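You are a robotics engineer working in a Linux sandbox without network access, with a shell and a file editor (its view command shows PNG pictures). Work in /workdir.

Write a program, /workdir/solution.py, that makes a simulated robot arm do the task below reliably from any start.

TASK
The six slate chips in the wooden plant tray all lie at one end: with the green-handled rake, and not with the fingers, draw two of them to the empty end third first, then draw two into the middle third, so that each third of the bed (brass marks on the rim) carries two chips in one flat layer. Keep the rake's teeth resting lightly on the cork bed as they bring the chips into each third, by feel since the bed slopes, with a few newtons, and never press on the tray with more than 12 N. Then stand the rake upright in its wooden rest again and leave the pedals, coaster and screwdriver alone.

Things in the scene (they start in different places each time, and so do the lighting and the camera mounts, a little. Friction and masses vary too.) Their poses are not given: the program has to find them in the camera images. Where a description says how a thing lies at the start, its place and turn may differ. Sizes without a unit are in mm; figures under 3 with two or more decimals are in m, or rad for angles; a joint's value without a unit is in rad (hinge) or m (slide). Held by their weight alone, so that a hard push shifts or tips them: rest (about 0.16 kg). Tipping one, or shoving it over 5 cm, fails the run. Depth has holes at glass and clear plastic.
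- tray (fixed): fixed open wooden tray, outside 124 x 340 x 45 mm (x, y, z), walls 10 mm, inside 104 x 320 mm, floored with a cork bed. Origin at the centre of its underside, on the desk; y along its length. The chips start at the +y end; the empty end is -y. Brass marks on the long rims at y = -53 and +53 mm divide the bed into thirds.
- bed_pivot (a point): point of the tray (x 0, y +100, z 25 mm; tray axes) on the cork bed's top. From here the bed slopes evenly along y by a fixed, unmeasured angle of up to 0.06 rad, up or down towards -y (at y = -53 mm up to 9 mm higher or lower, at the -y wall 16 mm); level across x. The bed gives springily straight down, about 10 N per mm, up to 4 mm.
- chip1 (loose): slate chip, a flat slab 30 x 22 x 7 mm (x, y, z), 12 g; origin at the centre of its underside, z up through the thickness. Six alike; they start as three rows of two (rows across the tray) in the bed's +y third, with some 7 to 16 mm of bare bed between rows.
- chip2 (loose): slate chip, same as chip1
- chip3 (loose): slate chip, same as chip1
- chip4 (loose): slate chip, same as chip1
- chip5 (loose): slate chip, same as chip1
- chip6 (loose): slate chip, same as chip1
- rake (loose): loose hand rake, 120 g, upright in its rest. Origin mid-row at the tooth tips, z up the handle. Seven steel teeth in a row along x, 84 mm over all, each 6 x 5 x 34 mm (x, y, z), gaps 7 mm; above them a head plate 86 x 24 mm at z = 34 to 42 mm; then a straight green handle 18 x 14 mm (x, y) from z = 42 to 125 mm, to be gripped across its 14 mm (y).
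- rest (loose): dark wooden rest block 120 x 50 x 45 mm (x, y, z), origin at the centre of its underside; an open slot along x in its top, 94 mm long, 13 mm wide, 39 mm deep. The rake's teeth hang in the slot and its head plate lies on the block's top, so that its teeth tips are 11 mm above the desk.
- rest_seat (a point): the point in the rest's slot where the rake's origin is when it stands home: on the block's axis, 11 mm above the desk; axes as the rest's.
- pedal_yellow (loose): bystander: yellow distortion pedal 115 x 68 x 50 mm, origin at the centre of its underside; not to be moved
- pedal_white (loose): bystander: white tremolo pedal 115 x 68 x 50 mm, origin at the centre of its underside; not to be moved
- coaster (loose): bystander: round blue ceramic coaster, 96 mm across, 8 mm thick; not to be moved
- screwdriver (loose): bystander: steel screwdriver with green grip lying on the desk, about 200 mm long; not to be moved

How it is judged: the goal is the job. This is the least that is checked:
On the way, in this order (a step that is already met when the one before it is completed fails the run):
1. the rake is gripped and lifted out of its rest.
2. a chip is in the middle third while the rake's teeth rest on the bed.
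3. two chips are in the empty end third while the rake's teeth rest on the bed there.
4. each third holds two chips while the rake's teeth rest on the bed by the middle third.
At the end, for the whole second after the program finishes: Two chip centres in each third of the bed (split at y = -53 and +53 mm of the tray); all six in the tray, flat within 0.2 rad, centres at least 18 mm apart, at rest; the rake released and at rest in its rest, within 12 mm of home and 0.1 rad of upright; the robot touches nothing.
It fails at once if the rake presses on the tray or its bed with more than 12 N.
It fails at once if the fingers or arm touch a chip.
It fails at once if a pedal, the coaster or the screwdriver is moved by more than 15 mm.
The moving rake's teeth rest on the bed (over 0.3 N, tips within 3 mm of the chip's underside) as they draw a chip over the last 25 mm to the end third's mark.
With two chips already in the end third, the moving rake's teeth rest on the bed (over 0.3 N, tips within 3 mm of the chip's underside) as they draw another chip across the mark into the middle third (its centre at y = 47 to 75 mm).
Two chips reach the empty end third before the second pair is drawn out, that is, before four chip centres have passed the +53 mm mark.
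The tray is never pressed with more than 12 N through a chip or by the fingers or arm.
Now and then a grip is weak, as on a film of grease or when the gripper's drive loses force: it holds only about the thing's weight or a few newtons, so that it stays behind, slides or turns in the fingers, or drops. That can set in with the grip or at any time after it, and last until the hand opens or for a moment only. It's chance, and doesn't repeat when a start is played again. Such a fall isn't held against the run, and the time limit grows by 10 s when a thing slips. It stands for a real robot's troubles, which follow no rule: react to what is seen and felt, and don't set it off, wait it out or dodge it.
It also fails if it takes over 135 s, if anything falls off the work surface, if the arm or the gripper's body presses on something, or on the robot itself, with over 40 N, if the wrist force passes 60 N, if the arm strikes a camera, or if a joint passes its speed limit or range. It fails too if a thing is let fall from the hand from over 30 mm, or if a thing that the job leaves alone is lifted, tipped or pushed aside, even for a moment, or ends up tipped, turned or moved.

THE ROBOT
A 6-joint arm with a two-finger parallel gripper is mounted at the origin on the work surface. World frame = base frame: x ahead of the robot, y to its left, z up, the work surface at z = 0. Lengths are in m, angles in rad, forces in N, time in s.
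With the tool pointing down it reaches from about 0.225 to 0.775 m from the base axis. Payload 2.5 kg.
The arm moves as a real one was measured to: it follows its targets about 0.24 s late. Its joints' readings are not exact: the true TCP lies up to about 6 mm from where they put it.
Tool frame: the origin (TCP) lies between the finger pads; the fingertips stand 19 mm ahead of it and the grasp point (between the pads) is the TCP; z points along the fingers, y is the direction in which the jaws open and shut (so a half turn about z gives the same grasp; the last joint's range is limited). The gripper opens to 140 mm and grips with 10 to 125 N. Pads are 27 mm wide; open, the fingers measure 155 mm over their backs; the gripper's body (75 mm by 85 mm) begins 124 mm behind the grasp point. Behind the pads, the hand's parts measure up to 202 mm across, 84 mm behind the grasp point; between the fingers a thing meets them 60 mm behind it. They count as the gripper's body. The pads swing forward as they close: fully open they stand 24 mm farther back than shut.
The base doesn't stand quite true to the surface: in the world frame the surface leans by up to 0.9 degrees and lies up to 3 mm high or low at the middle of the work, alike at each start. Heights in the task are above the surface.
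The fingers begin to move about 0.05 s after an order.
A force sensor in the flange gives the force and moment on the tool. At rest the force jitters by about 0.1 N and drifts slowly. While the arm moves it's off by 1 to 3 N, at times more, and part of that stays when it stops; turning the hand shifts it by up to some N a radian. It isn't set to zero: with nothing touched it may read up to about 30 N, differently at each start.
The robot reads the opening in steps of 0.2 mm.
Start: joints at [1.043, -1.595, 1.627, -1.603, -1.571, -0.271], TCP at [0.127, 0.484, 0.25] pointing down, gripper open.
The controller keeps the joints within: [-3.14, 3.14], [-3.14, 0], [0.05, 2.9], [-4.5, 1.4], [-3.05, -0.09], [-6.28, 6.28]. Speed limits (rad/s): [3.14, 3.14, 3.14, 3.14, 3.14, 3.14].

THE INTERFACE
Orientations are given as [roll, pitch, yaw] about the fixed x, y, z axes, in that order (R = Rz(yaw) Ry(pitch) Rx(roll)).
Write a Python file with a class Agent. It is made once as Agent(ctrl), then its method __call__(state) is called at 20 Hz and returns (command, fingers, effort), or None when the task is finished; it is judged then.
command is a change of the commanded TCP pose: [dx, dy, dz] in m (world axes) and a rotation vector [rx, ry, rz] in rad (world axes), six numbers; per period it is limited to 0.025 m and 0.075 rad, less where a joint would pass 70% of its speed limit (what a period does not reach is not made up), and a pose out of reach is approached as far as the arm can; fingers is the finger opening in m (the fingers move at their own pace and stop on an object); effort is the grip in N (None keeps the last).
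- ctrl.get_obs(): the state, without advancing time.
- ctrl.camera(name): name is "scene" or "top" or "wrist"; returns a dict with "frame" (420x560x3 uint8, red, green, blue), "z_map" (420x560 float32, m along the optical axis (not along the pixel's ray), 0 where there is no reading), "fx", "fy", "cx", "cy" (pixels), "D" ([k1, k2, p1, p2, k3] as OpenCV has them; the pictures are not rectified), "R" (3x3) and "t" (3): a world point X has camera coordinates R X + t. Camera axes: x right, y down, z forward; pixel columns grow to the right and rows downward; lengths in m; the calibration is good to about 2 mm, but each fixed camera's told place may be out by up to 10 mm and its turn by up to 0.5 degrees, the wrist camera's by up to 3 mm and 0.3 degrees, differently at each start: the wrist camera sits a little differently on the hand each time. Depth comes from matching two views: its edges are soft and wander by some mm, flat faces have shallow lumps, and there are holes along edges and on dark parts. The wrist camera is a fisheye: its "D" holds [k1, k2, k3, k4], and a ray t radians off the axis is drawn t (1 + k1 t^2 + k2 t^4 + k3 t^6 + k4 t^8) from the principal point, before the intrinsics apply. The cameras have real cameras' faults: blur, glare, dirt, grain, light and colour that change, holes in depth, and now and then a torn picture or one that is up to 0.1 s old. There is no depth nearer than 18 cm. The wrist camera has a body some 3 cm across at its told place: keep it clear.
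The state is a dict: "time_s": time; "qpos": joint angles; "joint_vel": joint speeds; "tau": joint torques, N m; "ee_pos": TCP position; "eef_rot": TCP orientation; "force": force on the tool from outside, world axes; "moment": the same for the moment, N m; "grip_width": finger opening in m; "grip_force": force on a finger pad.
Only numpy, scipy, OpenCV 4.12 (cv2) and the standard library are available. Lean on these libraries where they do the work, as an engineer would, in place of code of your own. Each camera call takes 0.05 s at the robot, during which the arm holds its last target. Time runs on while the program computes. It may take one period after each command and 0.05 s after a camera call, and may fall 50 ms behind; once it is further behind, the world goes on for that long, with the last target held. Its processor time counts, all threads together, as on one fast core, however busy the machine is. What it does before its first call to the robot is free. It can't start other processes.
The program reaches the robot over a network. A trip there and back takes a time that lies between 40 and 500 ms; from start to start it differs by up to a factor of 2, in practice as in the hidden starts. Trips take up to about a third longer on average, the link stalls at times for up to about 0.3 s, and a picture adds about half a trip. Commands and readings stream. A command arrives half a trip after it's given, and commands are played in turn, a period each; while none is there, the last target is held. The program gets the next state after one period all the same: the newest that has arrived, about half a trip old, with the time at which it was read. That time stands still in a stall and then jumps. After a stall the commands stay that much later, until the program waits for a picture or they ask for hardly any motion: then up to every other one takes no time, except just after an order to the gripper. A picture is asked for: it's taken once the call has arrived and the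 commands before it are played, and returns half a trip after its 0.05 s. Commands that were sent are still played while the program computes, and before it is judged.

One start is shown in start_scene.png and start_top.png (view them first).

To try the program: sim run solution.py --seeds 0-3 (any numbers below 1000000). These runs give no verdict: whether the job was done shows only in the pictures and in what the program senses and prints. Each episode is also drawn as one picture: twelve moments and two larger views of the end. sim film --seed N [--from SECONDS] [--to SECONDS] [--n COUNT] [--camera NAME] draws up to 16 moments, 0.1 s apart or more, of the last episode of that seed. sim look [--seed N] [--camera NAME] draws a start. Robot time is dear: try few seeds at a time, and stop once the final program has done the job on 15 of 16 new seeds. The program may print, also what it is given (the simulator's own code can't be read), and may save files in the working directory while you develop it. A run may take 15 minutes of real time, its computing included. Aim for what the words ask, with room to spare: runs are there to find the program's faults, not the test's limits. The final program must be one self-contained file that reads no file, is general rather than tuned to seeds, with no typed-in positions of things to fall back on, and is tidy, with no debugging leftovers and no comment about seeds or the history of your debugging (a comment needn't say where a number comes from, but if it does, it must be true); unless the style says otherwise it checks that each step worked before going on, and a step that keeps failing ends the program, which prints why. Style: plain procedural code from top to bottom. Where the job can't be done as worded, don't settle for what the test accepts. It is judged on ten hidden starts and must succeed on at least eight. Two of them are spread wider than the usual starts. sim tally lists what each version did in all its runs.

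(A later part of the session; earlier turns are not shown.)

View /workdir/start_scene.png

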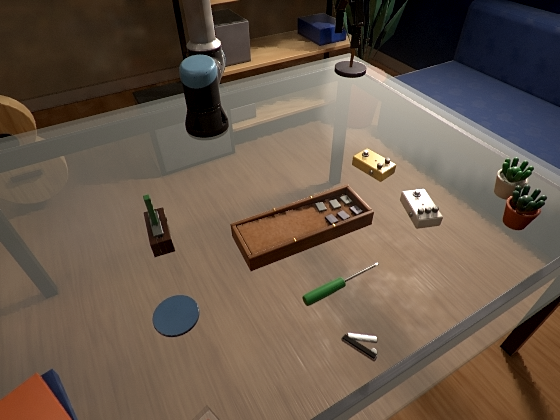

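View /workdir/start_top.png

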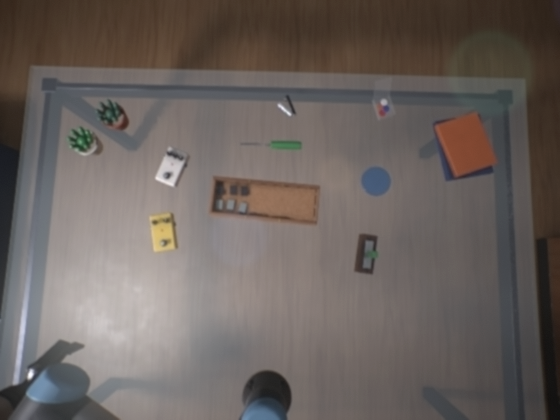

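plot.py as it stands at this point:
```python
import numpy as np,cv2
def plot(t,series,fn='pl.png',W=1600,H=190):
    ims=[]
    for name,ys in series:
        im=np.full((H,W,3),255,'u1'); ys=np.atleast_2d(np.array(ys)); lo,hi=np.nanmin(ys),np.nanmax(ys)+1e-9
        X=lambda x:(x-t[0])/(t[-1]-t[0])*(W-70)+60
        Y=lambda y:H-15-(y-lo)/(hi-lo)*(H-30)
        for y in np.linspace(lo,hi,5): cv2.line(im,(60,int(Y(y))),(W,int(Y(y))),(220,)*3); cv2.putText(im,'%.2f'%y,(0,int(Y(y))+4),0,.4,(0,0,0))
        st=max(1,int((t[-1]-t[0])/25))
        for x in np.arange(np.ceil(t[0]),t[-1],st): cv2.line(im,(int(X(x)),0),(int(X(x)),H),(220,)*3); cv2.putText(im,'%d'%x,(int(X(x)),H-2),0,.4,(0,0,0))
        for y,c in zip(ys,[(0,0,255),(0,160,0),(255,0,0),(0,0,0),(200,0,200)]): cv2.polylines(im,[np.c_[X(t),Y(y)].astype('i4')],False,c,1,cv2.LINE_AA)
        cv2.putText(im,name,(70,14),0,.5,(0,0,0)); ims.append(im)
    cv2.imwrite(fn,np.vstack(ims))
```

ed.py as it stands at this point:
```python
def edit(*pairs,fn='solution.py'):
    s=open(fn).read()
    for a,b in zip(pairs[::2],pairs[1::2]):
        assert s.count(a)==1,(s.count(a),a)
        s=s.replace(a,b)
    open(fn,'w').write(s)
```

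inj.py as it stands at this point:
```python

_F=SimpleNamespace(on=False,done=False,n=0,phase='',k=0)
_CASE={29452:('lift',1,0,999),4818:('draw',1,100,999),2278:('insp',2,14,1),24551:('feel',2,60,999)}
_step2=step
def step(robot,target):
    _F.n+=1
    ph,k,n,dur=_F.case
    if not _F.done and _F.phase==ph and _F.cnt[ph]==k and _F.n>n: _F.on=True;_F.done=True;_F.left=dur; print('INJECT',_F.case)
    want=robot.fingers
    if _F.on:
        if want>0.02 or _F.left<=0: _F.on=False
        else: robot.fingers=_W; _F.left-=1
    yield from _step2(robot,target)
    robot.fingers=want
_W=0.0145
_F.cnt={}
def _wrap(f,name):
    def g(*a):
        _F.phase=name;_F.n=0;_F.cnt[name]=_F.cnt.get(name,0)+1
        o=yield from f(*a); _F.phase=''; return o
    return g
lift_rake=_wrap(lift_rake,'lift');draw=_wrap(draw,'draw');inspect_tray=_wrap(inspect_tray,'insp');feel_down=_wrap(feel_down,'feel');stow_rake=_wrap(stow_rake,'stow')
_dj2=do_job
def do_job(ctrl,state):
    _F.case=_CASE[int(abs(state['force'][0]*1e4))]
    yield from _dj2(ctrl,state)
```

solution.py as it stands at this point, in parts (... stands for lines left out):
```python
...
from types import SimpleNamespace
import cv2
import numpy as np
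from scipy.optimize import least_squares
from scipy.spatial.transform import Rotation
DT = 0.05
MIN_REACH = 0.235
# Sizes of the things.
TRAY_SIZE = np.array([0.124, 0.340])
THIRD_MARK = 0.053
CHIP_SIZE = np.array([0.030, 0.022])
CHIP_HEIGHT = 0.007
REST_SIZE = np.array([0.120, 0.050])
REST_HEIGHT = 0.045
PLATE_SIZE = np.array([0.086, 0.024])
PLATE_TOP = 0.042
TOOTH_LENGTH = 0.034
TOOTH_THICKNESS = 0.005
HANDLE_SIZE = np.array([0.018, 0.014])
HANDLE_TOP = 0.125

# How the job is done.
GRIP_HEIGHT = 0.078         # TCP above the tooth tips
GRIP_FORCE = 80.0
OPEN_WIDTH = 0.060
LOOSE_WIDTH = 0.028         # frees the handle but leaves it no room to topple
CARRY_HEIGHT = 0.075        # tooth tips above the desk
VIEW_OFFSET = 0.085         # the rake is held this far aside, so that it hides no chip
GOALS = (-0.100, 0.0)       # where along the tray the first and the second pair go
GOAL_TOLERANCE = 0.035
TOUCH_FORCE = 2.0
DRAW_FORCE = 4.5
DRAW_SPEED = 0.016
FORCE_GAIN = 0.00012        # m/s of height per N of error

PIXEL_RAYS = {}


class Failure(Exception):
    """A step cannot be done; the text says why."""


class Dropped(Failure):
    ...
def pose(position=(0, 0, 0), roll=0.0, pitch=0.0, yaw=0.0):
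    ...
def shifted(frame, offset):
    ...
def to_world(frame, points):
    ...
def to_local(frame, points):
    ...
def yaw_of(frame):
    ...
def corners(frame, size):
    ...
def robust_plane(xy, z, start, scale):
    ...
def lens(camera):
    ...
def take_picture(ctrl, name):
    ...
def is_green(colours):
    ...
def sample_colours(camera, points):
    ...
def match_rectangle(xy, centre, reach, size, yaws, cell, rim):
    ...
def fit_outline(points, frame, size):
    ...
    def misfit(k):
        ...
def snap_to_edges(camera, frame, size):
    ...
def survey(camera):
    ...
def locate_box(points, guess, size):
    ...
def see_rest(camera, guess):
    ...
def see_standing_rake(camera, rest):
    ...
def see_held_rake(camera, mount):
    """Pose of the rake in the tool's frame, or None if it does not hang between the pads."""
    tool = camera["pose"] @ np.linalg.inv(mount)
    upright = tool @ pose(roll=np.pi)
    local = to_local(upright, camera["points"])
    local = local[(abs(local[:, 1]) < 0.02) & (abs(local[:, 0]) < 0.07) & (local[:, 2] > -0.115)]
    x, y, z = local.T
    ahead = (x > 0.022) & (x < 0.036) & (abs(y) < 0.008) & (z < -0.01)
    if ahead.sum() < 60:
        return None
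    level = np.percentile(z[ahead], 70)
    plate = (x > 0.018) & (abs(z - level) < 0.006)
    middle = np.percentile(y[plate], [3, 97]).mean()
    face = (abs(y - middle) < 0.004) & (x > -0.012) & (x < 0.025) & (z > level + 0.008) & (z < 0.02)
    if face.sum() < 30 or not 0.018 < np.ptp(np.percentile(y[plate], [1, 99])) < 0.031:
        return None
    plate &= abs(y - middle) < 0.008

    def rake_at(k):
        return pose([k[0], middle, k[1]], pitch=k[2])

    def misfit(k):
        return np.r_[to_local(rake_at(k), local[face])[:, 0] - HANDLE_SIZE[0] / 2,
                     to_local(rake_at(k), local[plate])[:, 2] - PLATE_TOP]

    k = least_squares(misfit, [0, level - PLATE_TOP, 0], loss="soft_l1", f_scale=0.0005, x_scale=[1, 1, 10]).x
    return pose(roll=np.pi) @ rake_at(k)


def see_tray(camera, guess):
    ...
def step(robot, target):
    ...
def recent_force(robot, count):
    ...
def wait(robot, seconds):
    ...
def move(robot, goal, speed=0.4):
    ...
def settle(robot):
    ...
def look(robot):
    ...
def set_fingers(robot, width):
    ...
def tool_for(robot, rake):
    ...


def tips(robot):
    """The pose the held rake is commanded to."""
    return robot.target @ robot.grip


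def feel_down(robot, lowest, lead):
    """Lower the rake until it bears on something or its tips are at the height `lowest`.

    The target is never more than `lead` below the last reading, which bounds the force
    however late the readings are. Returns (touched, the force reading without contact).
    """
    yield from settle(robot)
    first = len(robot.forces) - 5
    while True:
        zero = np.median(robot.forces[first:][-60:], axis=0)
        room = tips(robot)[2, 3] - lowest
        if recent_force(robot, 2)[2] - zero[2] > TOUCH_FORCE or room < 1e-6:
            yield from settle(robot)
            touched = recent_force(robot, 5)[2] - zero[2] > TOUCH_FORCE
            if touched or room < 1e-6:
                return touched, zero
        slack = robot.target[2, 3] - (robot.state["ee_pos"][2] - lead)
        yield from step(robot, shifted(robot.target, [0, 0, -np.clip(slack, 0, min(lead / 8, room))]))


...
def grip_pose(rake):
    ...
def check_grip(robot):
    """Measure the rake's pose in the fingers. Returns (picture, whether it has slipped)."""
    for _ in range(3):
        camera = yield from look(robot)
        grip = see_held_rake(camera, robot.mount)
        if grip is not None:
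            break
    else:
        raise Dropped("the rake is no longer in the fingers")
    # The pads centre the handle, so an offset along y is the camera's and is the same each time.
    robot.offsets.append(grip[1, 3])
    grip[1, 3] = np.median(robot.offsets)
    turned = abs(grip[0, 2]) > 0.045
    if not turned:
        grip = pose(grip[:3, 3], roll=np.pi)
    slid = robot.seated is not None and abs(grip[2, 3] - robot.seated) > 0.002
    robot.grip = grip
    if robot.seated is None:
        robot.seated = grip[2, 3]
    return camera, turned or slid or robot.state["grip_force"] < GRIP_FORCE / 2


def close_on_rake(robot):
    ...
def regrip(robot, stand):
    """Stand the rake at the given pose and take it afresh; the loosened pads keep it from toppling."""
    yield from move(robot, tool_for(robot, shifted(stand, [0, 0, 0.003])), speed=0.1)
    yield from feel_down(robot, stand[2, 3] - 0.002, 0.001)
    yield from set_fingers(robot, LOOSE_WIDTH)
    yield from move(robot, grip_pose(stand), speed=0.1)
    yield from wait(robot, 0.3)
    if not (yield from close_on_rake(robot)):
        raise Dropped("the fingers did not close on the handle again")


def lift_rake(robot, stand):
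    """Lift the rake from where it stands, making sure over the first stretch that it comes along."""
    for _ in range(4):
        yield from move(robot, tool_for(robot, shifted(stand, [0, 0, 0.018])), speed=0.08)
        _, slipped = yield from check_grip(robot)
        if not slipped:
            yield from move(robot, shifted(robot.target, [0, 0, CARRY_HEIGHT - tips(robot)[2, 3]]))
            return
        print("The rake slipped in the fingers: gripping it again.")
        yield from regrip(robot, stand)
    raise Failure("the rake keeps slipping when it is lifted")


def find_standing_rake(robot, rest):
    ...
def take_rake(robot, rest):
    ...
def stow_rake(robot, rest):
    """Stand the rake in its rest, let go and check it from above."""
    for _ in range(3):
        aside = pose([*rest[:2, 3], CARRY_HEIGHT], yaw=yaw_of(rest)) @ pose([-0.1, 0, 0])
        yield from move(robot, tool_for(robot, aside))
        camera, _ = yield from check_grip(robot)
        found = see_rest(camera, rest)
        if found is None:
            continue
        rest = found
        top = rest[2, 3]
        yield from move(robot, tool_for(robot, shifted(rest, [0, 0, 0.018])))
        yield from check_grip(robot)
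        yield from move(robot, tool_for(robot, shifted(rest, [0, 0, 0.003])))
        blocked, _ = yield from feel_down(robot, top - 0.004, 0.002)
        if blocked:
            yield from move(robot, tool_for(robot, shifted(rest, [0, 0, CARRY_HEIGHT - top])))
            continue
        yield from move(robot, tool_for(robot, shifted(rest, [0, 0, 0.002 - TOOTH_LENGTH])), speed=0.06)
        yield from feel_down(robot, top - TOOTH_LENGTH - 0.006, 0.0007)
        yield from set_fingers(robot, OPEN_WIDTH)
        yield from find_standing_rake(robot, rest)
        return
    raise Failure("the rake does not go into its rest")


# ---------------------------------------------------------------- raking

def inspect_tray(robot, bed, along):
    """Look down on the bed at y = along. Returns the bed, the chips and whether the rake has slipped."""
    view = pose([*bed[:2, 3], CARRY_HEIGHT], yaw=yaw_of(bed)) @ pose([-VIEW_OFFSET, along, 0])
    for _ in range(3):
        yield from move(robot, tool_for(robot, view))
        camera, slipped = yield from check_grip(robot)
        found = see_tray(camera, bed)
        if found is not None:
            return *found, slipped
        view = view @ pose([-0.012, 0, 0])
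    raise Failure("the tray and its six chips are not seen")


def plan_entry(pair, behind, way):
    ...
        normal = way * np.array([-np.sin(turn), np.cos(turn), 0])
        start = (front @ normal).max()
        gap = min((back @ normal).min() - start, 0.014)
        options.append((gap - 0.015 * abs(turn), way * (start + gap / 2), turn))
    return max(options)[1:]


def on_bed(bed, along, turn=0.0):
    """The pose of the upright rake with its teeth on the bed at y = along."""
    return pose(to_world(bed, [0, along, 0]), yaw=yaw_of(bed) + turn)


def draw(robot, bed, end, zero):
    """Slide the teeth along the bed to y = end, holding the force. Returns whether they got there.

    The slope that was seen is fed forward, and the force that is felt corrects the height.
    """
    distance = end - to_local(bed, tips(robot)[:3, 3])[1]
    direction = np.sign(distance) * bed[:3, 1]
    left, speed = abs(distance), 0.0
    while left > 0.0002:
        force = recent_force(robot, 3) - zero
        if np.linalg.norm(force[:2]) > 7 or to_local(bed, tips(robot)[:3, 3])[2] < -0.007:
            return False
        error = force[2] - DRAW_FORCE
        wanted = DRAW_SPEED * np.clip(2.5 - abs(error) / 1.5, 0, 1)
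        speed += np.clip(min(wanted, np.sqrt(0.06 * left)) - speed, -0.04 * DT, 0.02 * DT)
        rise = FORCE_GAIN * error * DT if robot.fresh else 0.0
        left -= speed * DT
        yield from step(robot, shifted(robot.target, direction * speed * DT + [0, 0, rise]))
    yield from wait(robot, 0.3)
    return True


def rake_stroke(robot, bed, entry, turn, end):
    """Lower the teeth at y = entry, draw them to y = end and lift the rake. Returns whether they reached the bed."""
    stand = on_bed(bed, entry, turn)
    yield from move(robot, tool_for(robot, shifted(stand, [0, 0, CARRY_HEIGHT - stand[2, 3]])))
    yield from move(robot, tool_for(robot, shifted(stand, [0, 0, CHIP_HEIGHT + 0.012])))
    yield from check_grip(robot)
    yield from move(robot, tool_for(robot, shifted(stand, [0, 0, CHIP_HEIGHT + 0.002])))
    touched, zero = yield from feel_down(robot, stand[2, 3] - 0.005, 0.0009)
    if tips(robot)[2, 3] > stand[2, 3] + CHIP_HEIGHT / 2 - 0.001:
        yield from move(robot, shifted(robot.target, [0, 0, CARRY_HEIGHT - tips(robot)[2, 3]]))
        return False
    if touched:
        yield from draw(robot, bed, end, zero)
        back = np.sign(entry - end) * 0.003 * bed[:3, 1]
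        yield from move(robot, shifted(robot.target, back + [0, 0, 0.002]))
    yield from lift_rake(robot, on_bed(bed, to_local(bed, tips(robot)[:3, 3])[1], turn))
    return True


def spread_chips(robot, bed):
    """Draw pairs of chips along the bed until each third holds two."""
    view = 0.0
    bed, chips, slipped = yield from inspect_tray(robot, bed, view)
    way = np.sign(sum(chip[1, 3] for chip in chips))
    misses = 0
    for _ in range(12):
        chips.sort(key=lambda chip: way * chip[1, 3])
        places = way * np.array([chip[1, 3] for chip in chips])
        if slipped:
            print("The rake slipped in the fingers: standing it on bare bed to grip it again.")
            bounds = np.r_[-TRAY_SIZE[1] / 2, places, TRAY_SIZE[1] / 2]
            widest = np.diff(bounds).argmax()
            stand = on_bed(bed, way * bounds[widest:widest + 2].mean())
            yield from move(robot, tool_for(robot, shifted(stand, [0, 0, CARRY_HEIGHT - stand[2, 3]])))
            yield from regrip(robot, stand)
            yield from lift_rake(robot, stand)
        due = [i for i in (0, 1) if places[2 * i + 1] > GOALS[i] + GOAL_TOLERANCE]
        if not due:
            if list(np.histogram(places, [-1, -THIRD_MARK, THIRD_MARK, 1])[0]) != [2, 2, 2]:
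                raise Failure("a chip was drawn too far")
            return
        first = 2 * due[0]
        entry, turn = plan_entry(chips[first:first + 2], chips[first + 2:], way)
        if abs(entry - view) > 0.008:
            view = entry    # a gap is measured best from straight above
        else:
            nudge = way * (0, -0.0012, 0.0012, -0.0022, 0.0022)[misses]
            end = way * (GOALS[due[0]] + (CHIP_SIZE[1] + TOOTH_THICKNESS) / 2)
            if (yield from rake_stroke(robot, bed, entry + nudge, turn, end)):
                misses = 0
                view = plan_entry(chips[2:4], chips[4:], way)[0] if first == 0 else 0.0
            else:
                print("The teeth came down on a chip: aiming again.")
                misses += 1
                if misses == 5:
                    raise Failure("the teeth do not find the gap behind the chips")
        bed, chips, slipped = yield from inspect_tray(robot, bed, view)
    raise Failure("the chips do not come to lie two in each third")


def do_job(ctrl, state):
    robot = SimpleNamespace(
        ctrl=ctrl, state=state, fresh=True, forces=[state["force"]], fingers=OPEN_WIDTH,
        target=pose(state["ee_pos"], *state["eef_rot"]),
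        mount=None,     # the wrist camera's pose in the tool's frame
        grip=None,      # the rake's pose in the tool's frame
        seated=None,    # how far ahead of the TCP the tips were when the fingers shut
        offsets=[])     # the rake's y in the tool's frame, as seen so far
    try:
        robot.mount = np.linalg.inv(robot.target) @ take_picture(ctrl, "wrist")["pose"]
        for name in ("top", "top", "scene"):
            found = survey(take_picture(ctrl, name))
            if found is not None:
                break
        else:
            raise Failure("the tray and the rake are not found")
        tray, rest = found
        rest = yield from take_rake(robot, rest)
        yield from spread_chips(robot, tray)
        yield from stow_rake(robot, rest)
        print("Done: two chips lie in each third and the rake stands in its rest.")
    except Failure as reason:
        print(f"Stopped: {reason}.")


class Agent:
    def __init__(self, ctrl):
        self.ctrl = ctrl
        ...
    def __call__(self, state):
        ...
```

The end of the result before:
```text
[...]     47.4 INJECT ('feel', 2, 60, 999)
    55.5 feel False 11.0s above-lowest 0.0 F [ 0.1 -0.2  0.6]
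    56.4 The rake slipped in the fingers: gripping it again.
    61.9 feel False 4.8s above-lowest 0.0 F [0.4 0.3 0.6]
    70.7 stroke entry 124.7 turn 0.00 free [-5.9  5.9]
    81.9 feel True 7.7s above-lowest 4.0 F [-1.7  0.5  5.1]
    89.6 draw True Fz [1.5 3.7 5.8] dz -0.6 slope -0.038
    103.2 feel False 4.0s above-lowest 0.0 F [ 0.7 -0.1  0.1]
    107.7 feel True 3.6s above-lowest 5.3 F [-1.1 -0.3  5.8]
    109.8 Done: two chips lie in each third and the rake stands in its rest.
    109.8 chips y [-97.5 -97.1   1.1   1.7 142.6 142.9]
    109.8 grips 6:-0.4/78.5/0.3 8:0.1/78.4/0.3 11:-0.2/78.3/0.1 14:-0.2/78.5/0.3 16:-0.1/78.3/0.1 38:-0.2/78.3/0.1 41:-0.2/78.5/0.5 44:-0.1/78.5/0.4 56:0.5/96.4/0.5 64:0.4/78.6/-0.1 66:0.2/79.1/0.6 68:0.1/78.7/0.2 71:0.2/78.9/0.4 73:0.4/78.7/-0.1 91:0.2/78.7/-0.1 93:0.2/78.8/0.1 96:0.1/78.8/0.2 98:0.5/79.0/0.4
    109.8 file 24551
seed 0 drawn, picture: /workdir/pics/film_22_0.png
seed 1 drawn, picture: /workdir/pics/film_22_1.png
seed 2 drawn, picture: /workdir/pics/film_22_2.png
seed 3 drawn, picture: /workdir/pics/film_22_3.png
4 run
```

```bash
cd /workdir; cat > t5.py <<'E'
import pickle,sys,glob,numpy as np
from solution import *
np.set_printoptions(precision=1,suppress=True,linewidth=200)
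for f in sys.argv[1:] or sorted(glob.glob('d/r_*.pkl')):
    pics,L,ev,m=pickle.load(open(f,'rb')); out=f[4:-4].rjust(6)
    for e in [e for e in ev if e[0]=='draw']:
        _,i,j,zero,bed=e; M=L[i:j]
        c=to_local(bed,M[:,2:5]); p=to_local(bed,M[:,5:8])
        # free sag: last standing reading before the descent
        k=i-30
        while not(np.ptp(L[k-6:k,7])<8e-5 and np.ptp(L[k-12:k,4])<1e-9): k-=1
        sag=L[k-1,7]-L[k-1,4]; d0=L[i-1,7]-L[i-1,4]-sag; F0=L[i-5:i,10].mean()-zero[2]
        d=(p[:,2]-np.interp(-p[:,1],-c[:,1],c[:,2])-sag)*F0/d0
        ys=np.arange(.1,-.09,-.025); ys=ys[(ys<p[0,1]-.005)&(ys>p[-1,1])]
        out+=' k%.0f '%(F0/d0/1e3)+str(np.array([d[abs(p[:,1]-y)<.006].mean() for y in ys]))+str(np.array([M[abs(p[:,1]-y)<.006,10].mean()-zero[2] for y in ys]))
    print(out)
E
python3 t5.py
python3 -c "
import pickle,numpy as np
from plot import plot
L=pickle.load(open('d/r_2278.pkl','rb'))[1];L=L[(L[:,1]>14.5)&(L[:,1]<25)]
plot(L[:,1],[('z',np.clip(L[:,[4,7]].T*1e3,0,118)),('F',L[:,10]),('err',np.clip((L[:,7]-L[:,4])*1e3,-.5,1.3)),('w',L[:,14]*1e3)])"
```

View /workdir/pl.png

```text
 14554 k24 [ 4.7  0.9  0.2 -0.4 -0.9 -1.2 -1.5][5.  2.4 2.3 2.2 1.9 1.7 1.5] k26 [3.  1.8 1.2 0.5][2.7 2.3 2.3 1.9]
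 20304 k323 [-17.5 -47.  -56.1 -63.9 -70.7 -73.9 -74.1][3.8 3.  2.9 2.6 2.1 1.9 2.2] k17 [3.6 2.8 2.  1.5][3.5 3.2 2.4 2. ]
 21609 k12 [4.  3.5 3.  2.7 2.3 2.3 2.1][2.9 3.  2.3 2.4 1.8 1.7 1.9] k14 [3.7 3.2 2.8 2.4][3.3 3.1 2.8 2.8]
  2278 k31 [4.3 3.2 2.2 1.2 0.7 0.7 0.2][3.1 2.8 2.9 2.3 2.1 2.3 2. ] k15 [5.1 4.3 3.6 3. ][3.5 3.2 3.  2.7]
 24471 k14 [3.7 2.6 2.1 2.1 1.9 1.7 1.6][3.4 2.6 2.  1.9 1.8 1.6 1.9] k18 [2.1 1.2 0.5 0.3][2.8 2.5 2.2 2. ]
 24551 k10 [4.7 4.  3.7 3.2 2.9 2.7 2.7][3.8 3.1 3.2 2.8 2.5 2.  2.1] k13 [4.1 3.2 2.6 2.2][4.2 3.4 3.1 2.6]
 29452 k13 [4.9 4.7 4.3 4.  3.6 3.4 3.1][3.3 3.5 3.  2.8 2.4 2.5 2.4] k14 [5.5 5.3 4.7 4.1][3.7 3.9 3.5 3.4]
  3021 k12 [3.8 2.8 2.6 2.5 2.4 2.2 2.1][3.2 2.  1.6 1.8 1.9 1.6 1.3] k13 [3.1 2.6 2.4 1.9][2.8 2.2 2.6 1.9]
 39452 k56 [  1.1  -6.9  -9.8 -11.1 -11.6 -11.3 -11.6][3.7 2.6 1.9 1.8 1.5 1.7 1.7] k14 [3.4 2.4 1.8 1.4][2.8 2.4 2.1 1.6]
  4818 k8 [4.  3.4 3.  1.6 2.5 2.3 2.2][3.9 3.  2.6 1.3 2.6 2.3 1.9] k31 [ 2.8  0.3 -0.8 -1.6][4.5 3.3 3.  3.1]
 65698 k-22 [ 7.   7.9  8.5  9.4  9.9 10.2 10.6][3.1 2.9 2.7 2.3 2.2 2.1 1.8] k6 [2.  1.8 1.6 1.3][3.7 3.  3.2 2.1]
  7477 k11 [5.1 4.1 3.4 3.1 2.8 2.6 2.5][3.4 2.8 2.3 2.2 1.8 1.7 1.5] k10 [4.3 3.2 2.9 2.5][4.1 2.6 2.4 2.1]
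```

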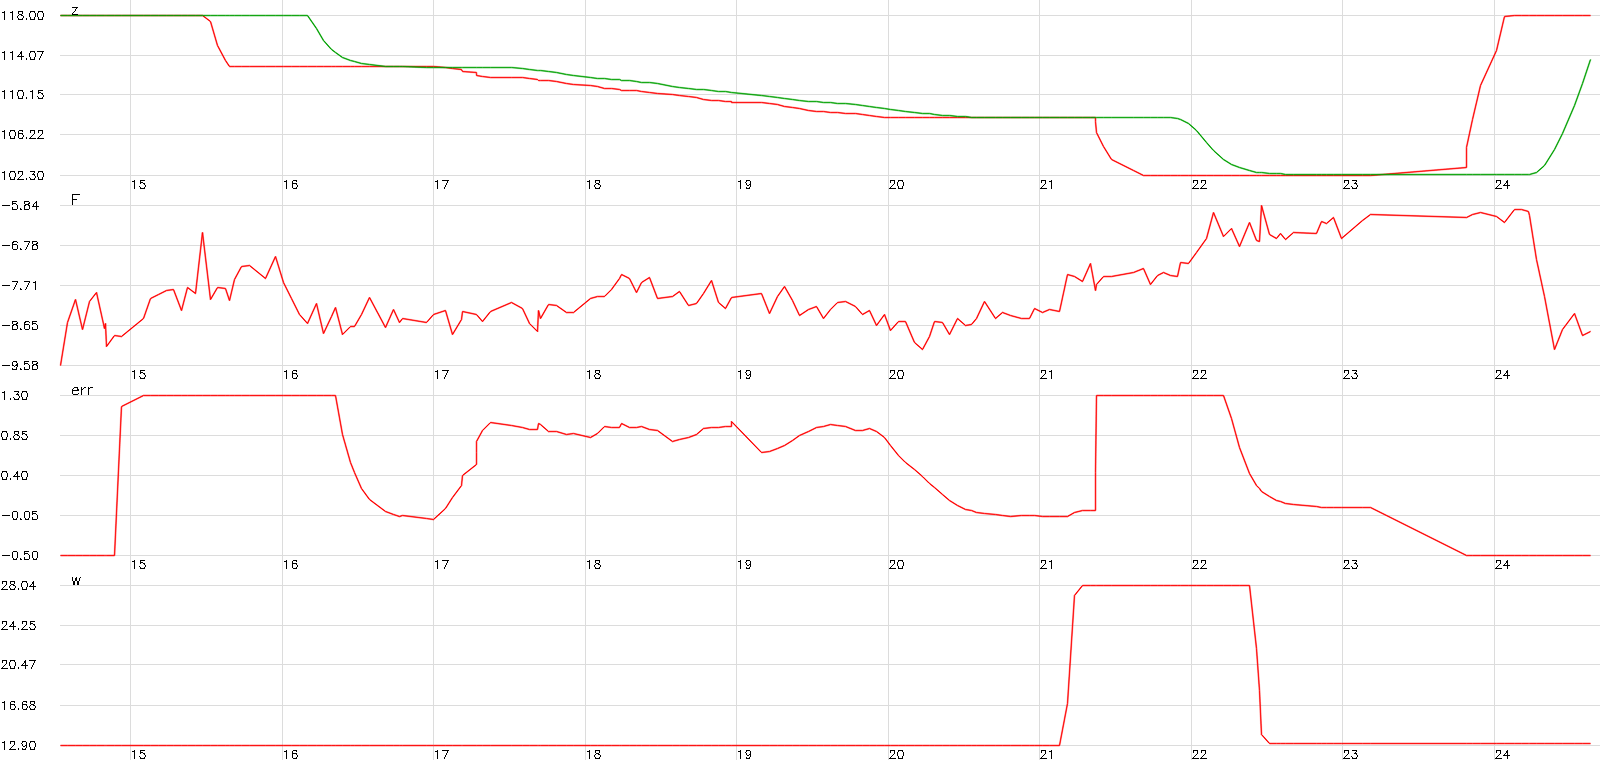

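```bash
cd /workdir; cat > t6.py <<'E'
import pickle,sys,numpy as np,cv2
from solution import *
np.set_printoptions(precision=1,suppress=True,linewidth=200)
def cam(c): return take_picture(SimpleNamespace(camera=lambda n:c),c['name'])
ims=[]
for f,t0,t1 in (('2278',10,29),('4818',12,52),('24551',55,67)):
    pics,L,ev,m=pickle.load(open(f'd/r_{f}.pkl','rb'))
    bed=[e for e in ev if e[0]=='draw'][0][4]; print(f)
    for c in pics:
        if not t0<c['time']<t1: continue
        c=cam(c); l=to_local(bed,c['points']); g=see_held_rake(c,m); tip=to_local(bed,(c['pose']@np.linalg.inv(m)@g)[:3,3])
        b=l[(abs(l[:,0]-.02)<.025)&(l[:,2]<.0035)&(l[:,2]>-.008)]
        ys=np.arange(-.13,.14,.04)
        print('%.0f'%c['time'],'tip',tip*1e3,np.array([np.median(np.r_[b[abs(b[:,1]-y)<.02,2],0]) for y in ys])*1e3)
        if tip[2]<.002: ims.append(cv2.resize(c['frame'][100:260,180:380,::-1],None,fx=3,fy=3))
cv2.imwrite('m.png',np.hstack(ims[:3]))
E
python3 t6.py
```

```text
2278
11 tip [-77.    6.7  49.4] [ 0.  -0.  -0.2 -0.3 -0.5 -0.4 -0.7]
13 tip [-85.   85.2  40.3] [0.3 0.2 0.2 0.2 0.1 0.1 0.1]
24 tip [ -0.6 -51.8  -3. ] [-0.6 -0.9 -0.8 -1.2 -1.3 -1.4 -1.6]
25 tip [ -0.5 -50.8  17.4] [-0.5 -0.7 -0.6 -1.  -1.1 -1.2 -1.4]
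28 tip [ 0.1 86.6 20.2] [ 0.1  0.1 -0.  -0.1 -0.2  0.  -0.3]
4818
13 tip [-85.8  83.4  45. ] [0.4 0.3 0.2 0.2 0.1 0.1 0.1]
16 tip [-0.3 84.4 19.4] [0.4 0.3 0.3 0.2 0.2 0.3 0.3]
39 tip [  0.4 -84.2  -2.7] [-0.3  0.1 -0.6 -0.6 -0.8 -0.8 -0.7]
47 tip [  0.  -81.8  -3.4] [-0.4  0.2 -0.6 -0.7 -0.9 -0.9 -0.9]
49 tip [  0.2 -83.8  17.4] [-0.2  0.1 -0.4 -0.4 -0.5 -0.7 -0.7]
52 tip [-85.1 121.   45.8] [0.5 0.4 0.3 0.3 0.3 0.2 0.3]
24551
57 tip [  0.6 124.1  -0.2] [ 0.2  0.2  0.   0.   0.  -0.   0.2]
65 tip [ -0.2 124.3  -0.3] [-0.3 -0.3 -0.3 -0.3 -0.3 -0.4 -0.1]
66 tip [  1.4 123.8  17.2] [0.3 0.4 0.3 0.2 0.2 0.1 0.3]
```

```bash
cd /workdir; cat > t7.py <<'E'
import pickle,sys,glob,numpy as np,cv2
from solution import *
np.set_printoptions(precision=1,suppress=True,linewidth=200)
def cam(c): return take_picture(SimpleNamespace(camera=lambda n:c),c['name'])
for f in sorted(glob.glob('d/r_*.pkl')):
    pics,L,ev,m=pickle.load(open(f,'rb'))
    e=[e for e in ev if e[0]=='tray'][-1]; bed,chips=e[2]; c=cam(pics[e[3]]); o=[]
    for ch in sorted(chips,key=lambda c:c[1,3]):
        l=to_local(bed@ch,c['points']); d=(abs(l[:,:2])-CHIP_SIZE/2).max(1); l[:,2]+=ch[2,3]
        o.append(np.median(l[d<-.004,2])-np.median(l[(d>.003)&(d<.008)&(l[:,2]<.003),2]))
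    print(f,'%.3f'%bed[2,1],np.array(o)*1e3)
E
python3 t7.py
```

```text
d/r_14554.pkl -0.017 [5.8 5.8 6.3 6.5 7.3 7.2]
d/r_20304.pkl 0.013 [5.9 5.7 6.3 6.6 7.2 7.2]
d/r_21609.pkl 0.069 [5.8 5.8 6.4 6.5 7.2 7.2]
d/r_2278.pkl 0.021 [5.9 5.5 6.3 6.4 7.  7.1]
d/r_24471.pkl 0.032 [5.7 5.7 6.2 6.3 7.  7.1]
d/r_24551.pkl -0.040 [5.9 5.7 6.4 6.3 7.2 7.1]
d/r_29452.pkl 0.053 [5.9 5.8 6.3 6.5 7.2 7.4]
d/r_3021.pkl 0.047 [6.  5.7 6.4 6.6 7.2 7.1]
d/r_39452.pkl -0.037 [6.  5.7 6.4 6.1 7.1 7. ]
d/r_4818.pkl -0.016 [5.8 6.  6.5 6.3 7.2 7. ]
d/r_65698.pkl 0.026 [5.7 5.6 6.4 6.5 7.1 7.4]
d/r_7477.pkl -0.043 [5.9 5.6 6.4 6.5 7.2 7.4]
```

```bash
cd /workdir; python3 - <<'E'
from ed import edit
edit('DRAW_FORCE = 4.5','DRAW_FORCE = 4.2',
'''per N of error
''','''per N of error
SLOPE_GAIN = 0.1            # change of slope per N of error and m of travel
''',
'''    """Slide the teeth along the bed to y = end, holding the force. Returns whether they got there.

    The slope that was seen is fed forward, and the force that is felt corrects the height.
    """''','''    """Slide the teeth along the bed to y = end, holding the force; stop early if they jam or sink away.

    The slope that was seen is only a first guess, as the bed gives: the force that is felt
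    corrects both the height and the slope.
    """''',
'left, speed = abs(distance), 0.0','left, speed, extra_slope = abs(distance), 0.0, 0.0',
'''[2] < -0.007:
            return False''','''[2] < -0.009:
            break''',
'''        rise = FORCE_GAIN * error * DT if robot.fresh else 0.0
        left -= speed * DT
        yield from step(robot, shifted(robot.target, direction * speed * DT + [0, 0, rise]))
    yield from wait(robot, 0.3)
    return True
''','''        travel = speed * DT
        rise = extra_slope * travel
        if robot.fresh:
            rise += FORCE_GAIN * error * DT
            extra_slope = np.clip(extra_slope + SLOPE_GAIN * error * travel, -0.015, 0.015)
        left -= travel
        yield from step(robot, shifted(robot.target, direction * travel + [0, 0, rise]))
    yield from wait(robot, 0.3)
''',
'(z > level + 0.008) & (z < 0.02)','(z > level + 0.008) & (z < min(0.02, level + 0.07))',
'''    turned = abs(grip[0, 2]) > 0.045
    if not turned:
        grip = pose(grip[:3, 3], roll=np.pi)
    slid = robot.seated is not None and abs(grip[2, 3] - robot.seated) > 0.002
    robot.grip = grip
    if robot.seated is None:
        robot.seated = grip[2, 3]
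''','''    if robot.seated is None:
        robot.seated = grip
    turned = abs(grip[0, 2] - robot.seated[0, 2]) > 0.04
    slid = abs(grip[2, 3] - robot.seated[2, 3]) > 0.002
    robot.grip = grip if turned else pose(grip[:3, 3], roll=np.pi)
''','# how far ahead of the TCP the tips were when the fingers shut','# the same, as seen when the fingers shut',
'''    yield from move(robot, tool_for(robot, shifted(stand, [0, 0, 0.003])), speed=0.1)
    yield from feel_down(robot, stand[2, 3] - 0.002, 0.001)
''','''    yield from lower_over(robot, stand, 0.002)
    yield from feel_down(robot, stand[2, 3] - 0.004, 0.0009)
''',
'''def feel_down(''','''def carry_over(robot, place):
    """Bring the rake to carrying height, straight above the given pose."""
    yield from move(robot, tool_for(robot, shifted(place, [0, 0, CARRY_HEIGHT - place[2, 3]])))


def lower_over(robot, place, height):
    """Lower the tips to a height above the given pose; a rake that has slid lower is not raised."""
    height = min(height, tips(robot)[2, 3] - place[2, 3])
    yield from move(robot, tool_for(robot, shifted(place, [0, 0, height])), speed=0.12)


def feel_down(''',
'''            yield from move(robot, shifted(robot.target, [0, 0, CARRY_HEIGHT - tips(robot)[2, 3]]))
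            return
''','''            yield from carry_over(robot, stand)
            return
''',
'''        yield from move(robot, tool_for(robot, shifted(rest, [0, 0, 0.018])))
        yield from check_grip(robot)
        yield from move(robot, tool_for(robot, shifted(rest, [0, 0, 0.003])))
''','''        yield from move(robot, tool_for(robot, shifted(rest, [0, 0, 0.018])))
        yield from check_grip(robot)
        yield from lower_over(robot, rest, 0.003)
''',
'''            yield from move(robot, tool_for(robot, shifted(rest, [0, 0, CARRY_HEIGHT - top])))
            continue
        yield from move(robot, tool_for(robot, shifted(rest, [0, 0, 0.002 - TOOTH_LENGTH])), speed=0.06)
''','''            print("The teeth missed the slot: looking again.")
            yield from carry_over(robot, rest)
            continue
        yield from lower_over(robot, rest, 0.002 - TOOTH_LENGTH)
''',
'''        aside = pose([*rest[:2, 3], CARRY_HEIGHT], yaw=yaw_of(rest)) @ pose([-0.1, 0, 0])
        yield from move(robot, tool_for(robot, aside))
''','''        yield from carry_over(robot, rest @ pose([-0.1, 0, 0]))
''',
'''    view = pose([*bed[:2, 3], CARRY_HEIGHT], yaw=yaw_of(bed)) @ pose([-VIEW_OFFSET, along, 0])
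    for _ in range(3):
        yield from move(robot, tool_for(robot, view))
''','''    view = on_bed(bed, along) @ pose([-VIEW_OFFSET, 0, 0])
    for _ in range(3):
        yield from carry_over(robot, view)
''',
'''    yield from move(robot, tool_for(robot, shifted(stand, [0, 0, CARRY_HEIGHT - stand[2, 3]])))
    yield from move(robot, tool_for(robot, shifted(stand, [0, 0, CHIP_HEIGHT + 0.012])))
    yield from check_grip(robot)
    yield from move(robot, tool_for(robot, shifted(stand, [0, 0, CHIP_HEIGHT + 0.002])))
''','''    yield from carry_over(robot, stand)
    yield from lower_over(robot, stand, CHIP_HEIGHT + 0.012)
    yield from check_grip(robot)
    yield from lower_over(robot, stand, CHIP_HEIGHT + 0.002)
''',
'''        yield from move(robot, shifted(robot.target, [0, 0, CARRY_HEIGHT - tips(robot)[2, 3]]))
        return False
''','''        yield from lift_rake(robot, shifted(stand, [0, 0, CHIP_HEIGHT]))
        return False
''',
'''            yield from move(robot, tool_for(robot, shifted(stand, [0, 0, CARRY_HEIGHT - stand[2, 3]])))
''','''            yield from carry_over(robot, stand)
''',
'''        yield from spread_chips(robot, tray)
        yield from stow_rake(robot, rest)
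        print("Done: two chips lie in each third and the rake stands in its rest.")
''','''        try:
            yield from spread_chips(robot, tray)
            print("Two chips lie in each third.")
        except Dropped:
            raise
        except Failure as reason:
            print(f"Giving up on the chips: {reason}.")
        yield from stow_rake(robot, rest)
        print("The rake stands in its rest.")
''')
s=open('solution.py').read()
a=s.index('def on_bed'); b=s.index('def draw(')
blk=s[a:b]; s=s[:a]+s[b:]; s=s.replace('def inspect_tray',blk+'def inspect_tray')
s=s.replace("PLATE_SIZE = np.array([0.086, 0.024])\n","")
open('solution.py','w').write(s)
E
cat > sv.py <<'E'

def do_job(ctrl,state):
    o=survey(take_picture(ctrl,'top')); o2=survey(take_picture(ctrl,'scene'))
    f=lambda o:None if o is None else [np.r_[T[:2,3]*1e3,np.degrees(yaw_of(T))].round().astype(int).tolist() for T in o]
    print(f(o),f(o2))
    return
    yield
E
cat solution.py sv.py > p3.py; sim run p3.py --seeds 100-129 | grep -E '^    ' 
python3 - <<'E'
from ed import edit
edit("_CASE={29452:('lift',1,0,999),4818:('draw',1,100,999),2278:('insp',2,14,1),24551:('feel',2,60,999)}","_CASE={29452:('miss',1,0,999),4818:('stow',1,94,999),2278:('draw',2,30,10)}",
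"_dj2=do_job","""_rs2=rake_stroke
def rake_stroke(robot,bed,entry,turn,end):
    if _F.case[0]=='miss' and not _F.done: _F.done=True; entry+=0.004
    return (yield from _rs2(robot,bed,entry,turn,end))
_dj2=do_job""",fn='inj.py')
E
cat solution.py dbg.py inj.py > inj_dev.py; sim run inj_dev.py --seeds 0-2
```

```text
    [[492, -18, -10], [497, 302, -6]] [[507, -8, -10], [513, 314, -2]]
    [[662, -108, 2], [538, 188, 10]] [[668, -108, 2], [547, 191, 14]]
    [[587, -52, -6], [529, -422, 14]] [[577, -62, -6], [523, -429, 10]]
    [[658, -112, 10], [474, -373, -6]] [[658, -138, 10], [471, -402, -6]]
    [[562, 92, -10], [393, -327, -2]] [[577, 92, -10], [408, -331, -2]]
    [[692, -38, -2], [570, 220, 2]] [[678, -52, 2], [558, 203, 6]]
    [[658, 8, -2], [507, 274, -6]] [[658, 8, -2], [509, 269, -6]]
    [[568, -98, 6], [510, 220, -10]] [[577, -92, 6], [519, 221, -6]]
    [[562, -48, -2], [471, 272, -6]] [[558, -42, -2], [465, 276, 2]]
    [[507, 78, -6], [345, -268, -2]] [[512, 103, -6], [349, -249, -2]]
    [[587, 17, -2], [506, 416, -10]] [[612, 17, -2], [530, 417, -6]]
    [[602, -2, 2], [409, -446, 6]] [[597, 8, 6], [407, -441, 6]]
    [[568, -48, -10], [497, -294, -2]] [[577, -62, -14], [502, -312, -2]]
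    [[538, -52, 2], [526, 234, 6]] [[522, -57, 2], [513, 228, 10]]
    [[492, 32, 6], [373, 292, 6]] [[502, 48, 6], [384, 307, 10]]
    [[512, -12, 6], [547, -354, -6]] [[522, -28, 10], [557, -369, -6]]
    [[592, 28, 10], [381, 400, 6]] [[597, 17, 10], [383, 385, 10]]
    [[577, -102, -2], [460, -343, 6]] [[577, -112, -2], [462, -356, 6]]
    [[617, 42, -6], [462, -220, -2]] [[612, 32, -6], [458, -229, -2]]
    [[552, 53, -10], [441, 298, 2]] [[552, 32, -10], [443, 278, 6]]
    [[648, -128, 6], [547, 330, 2]] [[652, -122, 2], [553, 337, 2]]
    [[458, -68, 2], [488, -377, 2]] [[462, -52, 2], [499, -363, -2]]
    [[642, 17, -6], [457, -246, -6]] [[652, 22, -6], [472, -243, -6]]
    [[568, -152, -6], [544, 350, -6]] [[562, -158, -10], [544, 340, -2]]
    [[678, 58, 6], [402, -407, 6]] [[668, 73, 6], [390, -398, 6]]
    [[607, 38, -6], [358, -249, 6]] [[617, 38, -10], [365, -258, 6]]
    [[582, 42, 14], [374, 264, -10]] [[587, 58, 10], [383, 277, -10]]
    [[512, 78, 10], [571, 392, 2]] [[507, 73, 10], [566, 382, 6]]
    [[582, -122, -2], [467, 356, -10]] [[582, -112, -2], [468, 363, -10]]
    [[668, -78, 10], [352, -395, -6]] [[678, -92, 10], [360, -407, -6]]
seed 0: ran (100.58 s, 1.59 s of it while the program computed)
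  peaks (forces smoothed over 0.04 s; joint_speed as a share of its limit): {'wrist_N': 12.55, 'joint_speed': 0.21}
  printed:
    13.8 stroke entry 90.7 turn 0.00 free [-8.4  0.4]
    22.1 feel True 4.5s above-lowest 10.5 F [-1.1  0.7  5.1]
    24.1 The teeth came down on a chip: aiming again.
    25.4 stroke entry 83.2 turn 0.00 free [-3.   5.4]
    39.1 feel True 9.6s above-lowest 3.4 F [-0.8 -0.1  5.5]
    50.5 draw None Fz [1.8 3.1 6.3] dz -2.0 slope 0.055
    54.8 stroke entry 125.4 turn -0.01 free [-6.5  6.5]
    68.0 feel True 9.4s above-lowest 3.6 F [-0.7 -0.1  5.8]
    75.9 draw None Fz [2.1 3.6 6.5] dz -0.3 slope 0.056
    79.7 Two chips lie in each third.
    90.5 feel False 4.7s above-lowest 0.0 F [-0.2  0.5  0. ]
    96.0 feel True 5.0s above-lowest 4.8 F [-2.7 -1.1  9.2]
    98.2 The rake stands in its rest.
    98.2 chips y [-92.9 -92.3   2.9   4.3 143.9 144.9]
    98.2 grips 7:0.8/79.2/0.6 9:0.9/79.2/0.7 12:0.8/79.0/0.3 14:0.5/79.0/0.1 17:0.5/78.9/0.0 23:0.8/79.3/0.9 25:0.8/79.0/0.5 28:1.1/79.0/0.2 52:0.9/79.1/0.3 55:0.8/79.3/0.7 58:1.0/79.0/0.4 77:0.6/79.1/0.5 80:0.8/79.4/1.1 83:0.5/79.2/0.7 85:0.6/79.1/0.5
    98.2 file 29452
seed 1: ran (80.77 s, 1.26 s of it while the program computed)
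  peaks (forces smoothed over 0.04 s; joint_speed as a share of its limit): {'wrist_N': 9.32, 'joint_speed': 0.22}
  printed:
    12.8 stroke entry 85.3 turn 0.00 free [-4.7  4.7]
    24.1 feel True 7.7s above-lowest 3.7 F [-0.9  1.1  5.2]
    35.7 draw None Fz [1.8 2.9 5.9] dz -2.8 slope -0.015
    39.6 stroke entry 122.5 turn 0.00 free [-7.   9.4]
    50.9 feel True 7.8s above-lowest 3.8 F [-1.8 -0.4  6.7]
    58.6 draw None Fz [1.7 3.  7.1] dz -1.0 slope -0.014
    62.1 Two chips lie in each third.
    72.4 feel False 4.1s above-lowest 0.0 F [0.4 0.7 0.1]
    76.7 feel True 3.8s above-lowest 5.3 F [-2.  -1.9  9.4]
    78.8 The rake stands in its rest.
    78.8 chips y [-97.9 -97.9   1.9   2.5 143.3 144.3]
    78.8 grips 6:-1.9/78.4/0.7 7:-1.9/78.4/0.7 11:-2.1/78.6/0.9 13:-1.9/78.5/0.9 16:-1.9/78.5/0.7 37:-1.8/78.5/0.8 40:-1.9/78.6/1.1 42:-1.6/78.5/0.7 60:-2.1/78.6/0.8 62:-1.9/78.6/0.9 65:-2.1/78.2/0.2 67:-1.6/78.2/0.1
    78.8 file 4818
seed 2: ran (84.73 s, 1.27 s of it while the program computed)
  peaks (forces smoothed over 0.04 s; joint_speed as a share of its limit): {'wrist_N': 8.13, 'joint_speed': 0.21}
  printed:
    12.8 stroke entry 85.9 turn 0.00 free [-5.1  5.1]
    25.5 feel True 9.1s above-lowest 3.2 F [-1.3 -0.3  5.9]
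    37.1 draw None Fz [1.5 2.6 6.7] dz -2.9 slope 0.024
    41.3 stroke entry 123.0 turn 0.00 free [-6.1  6.1]
    53.7 feel True 8.7s above-lowest 3.3 F [-1.7 -0.6  5.5]
    55.2 INJECT ('draw', 2, 30, 10)
    62.0 draw None Fz [-0.2  3.   6. ] dz -1.2 slope 0.024
    65.6 Two chips lie in each third.
    75.5 feel False 4.1s above-lowest 0.0 F [-0.5 -0.5 -0.8]
    80.5 feel True 4.4s above-lowest 4.7 F [-1.8 -0.9  8.2]
    82.6 The rake stands in its rest.
    82.6 chips y [-97.9 -97.1   1.9   2.3 140.7 142.5]
    82.6 grips 6:0.9/78.8/1.7 8:1.2/78.7/1.4 11:0.9/78.6/1.2 13:0.8/78.6/1.3 16:0.9/78.5/0.9 38:1.1/78.5/1.0 41:0.9/78.5/1.0 44:1.1/78.6/1.2 63:0.8/78.5/1.3 66:0.9/77.9/0.4 68:0.8/78.5/1.3 70:0.5/78.4/1.2
    82.6 file 2278
seed 0 drawn, picture: /workdir/pics/film_55_0.png
seed 1 drawn, picture: /workdir/pics/film_55_1.png
seed 2 drawn, picture: /workdir/pics/film_55_2.png
3 run
```

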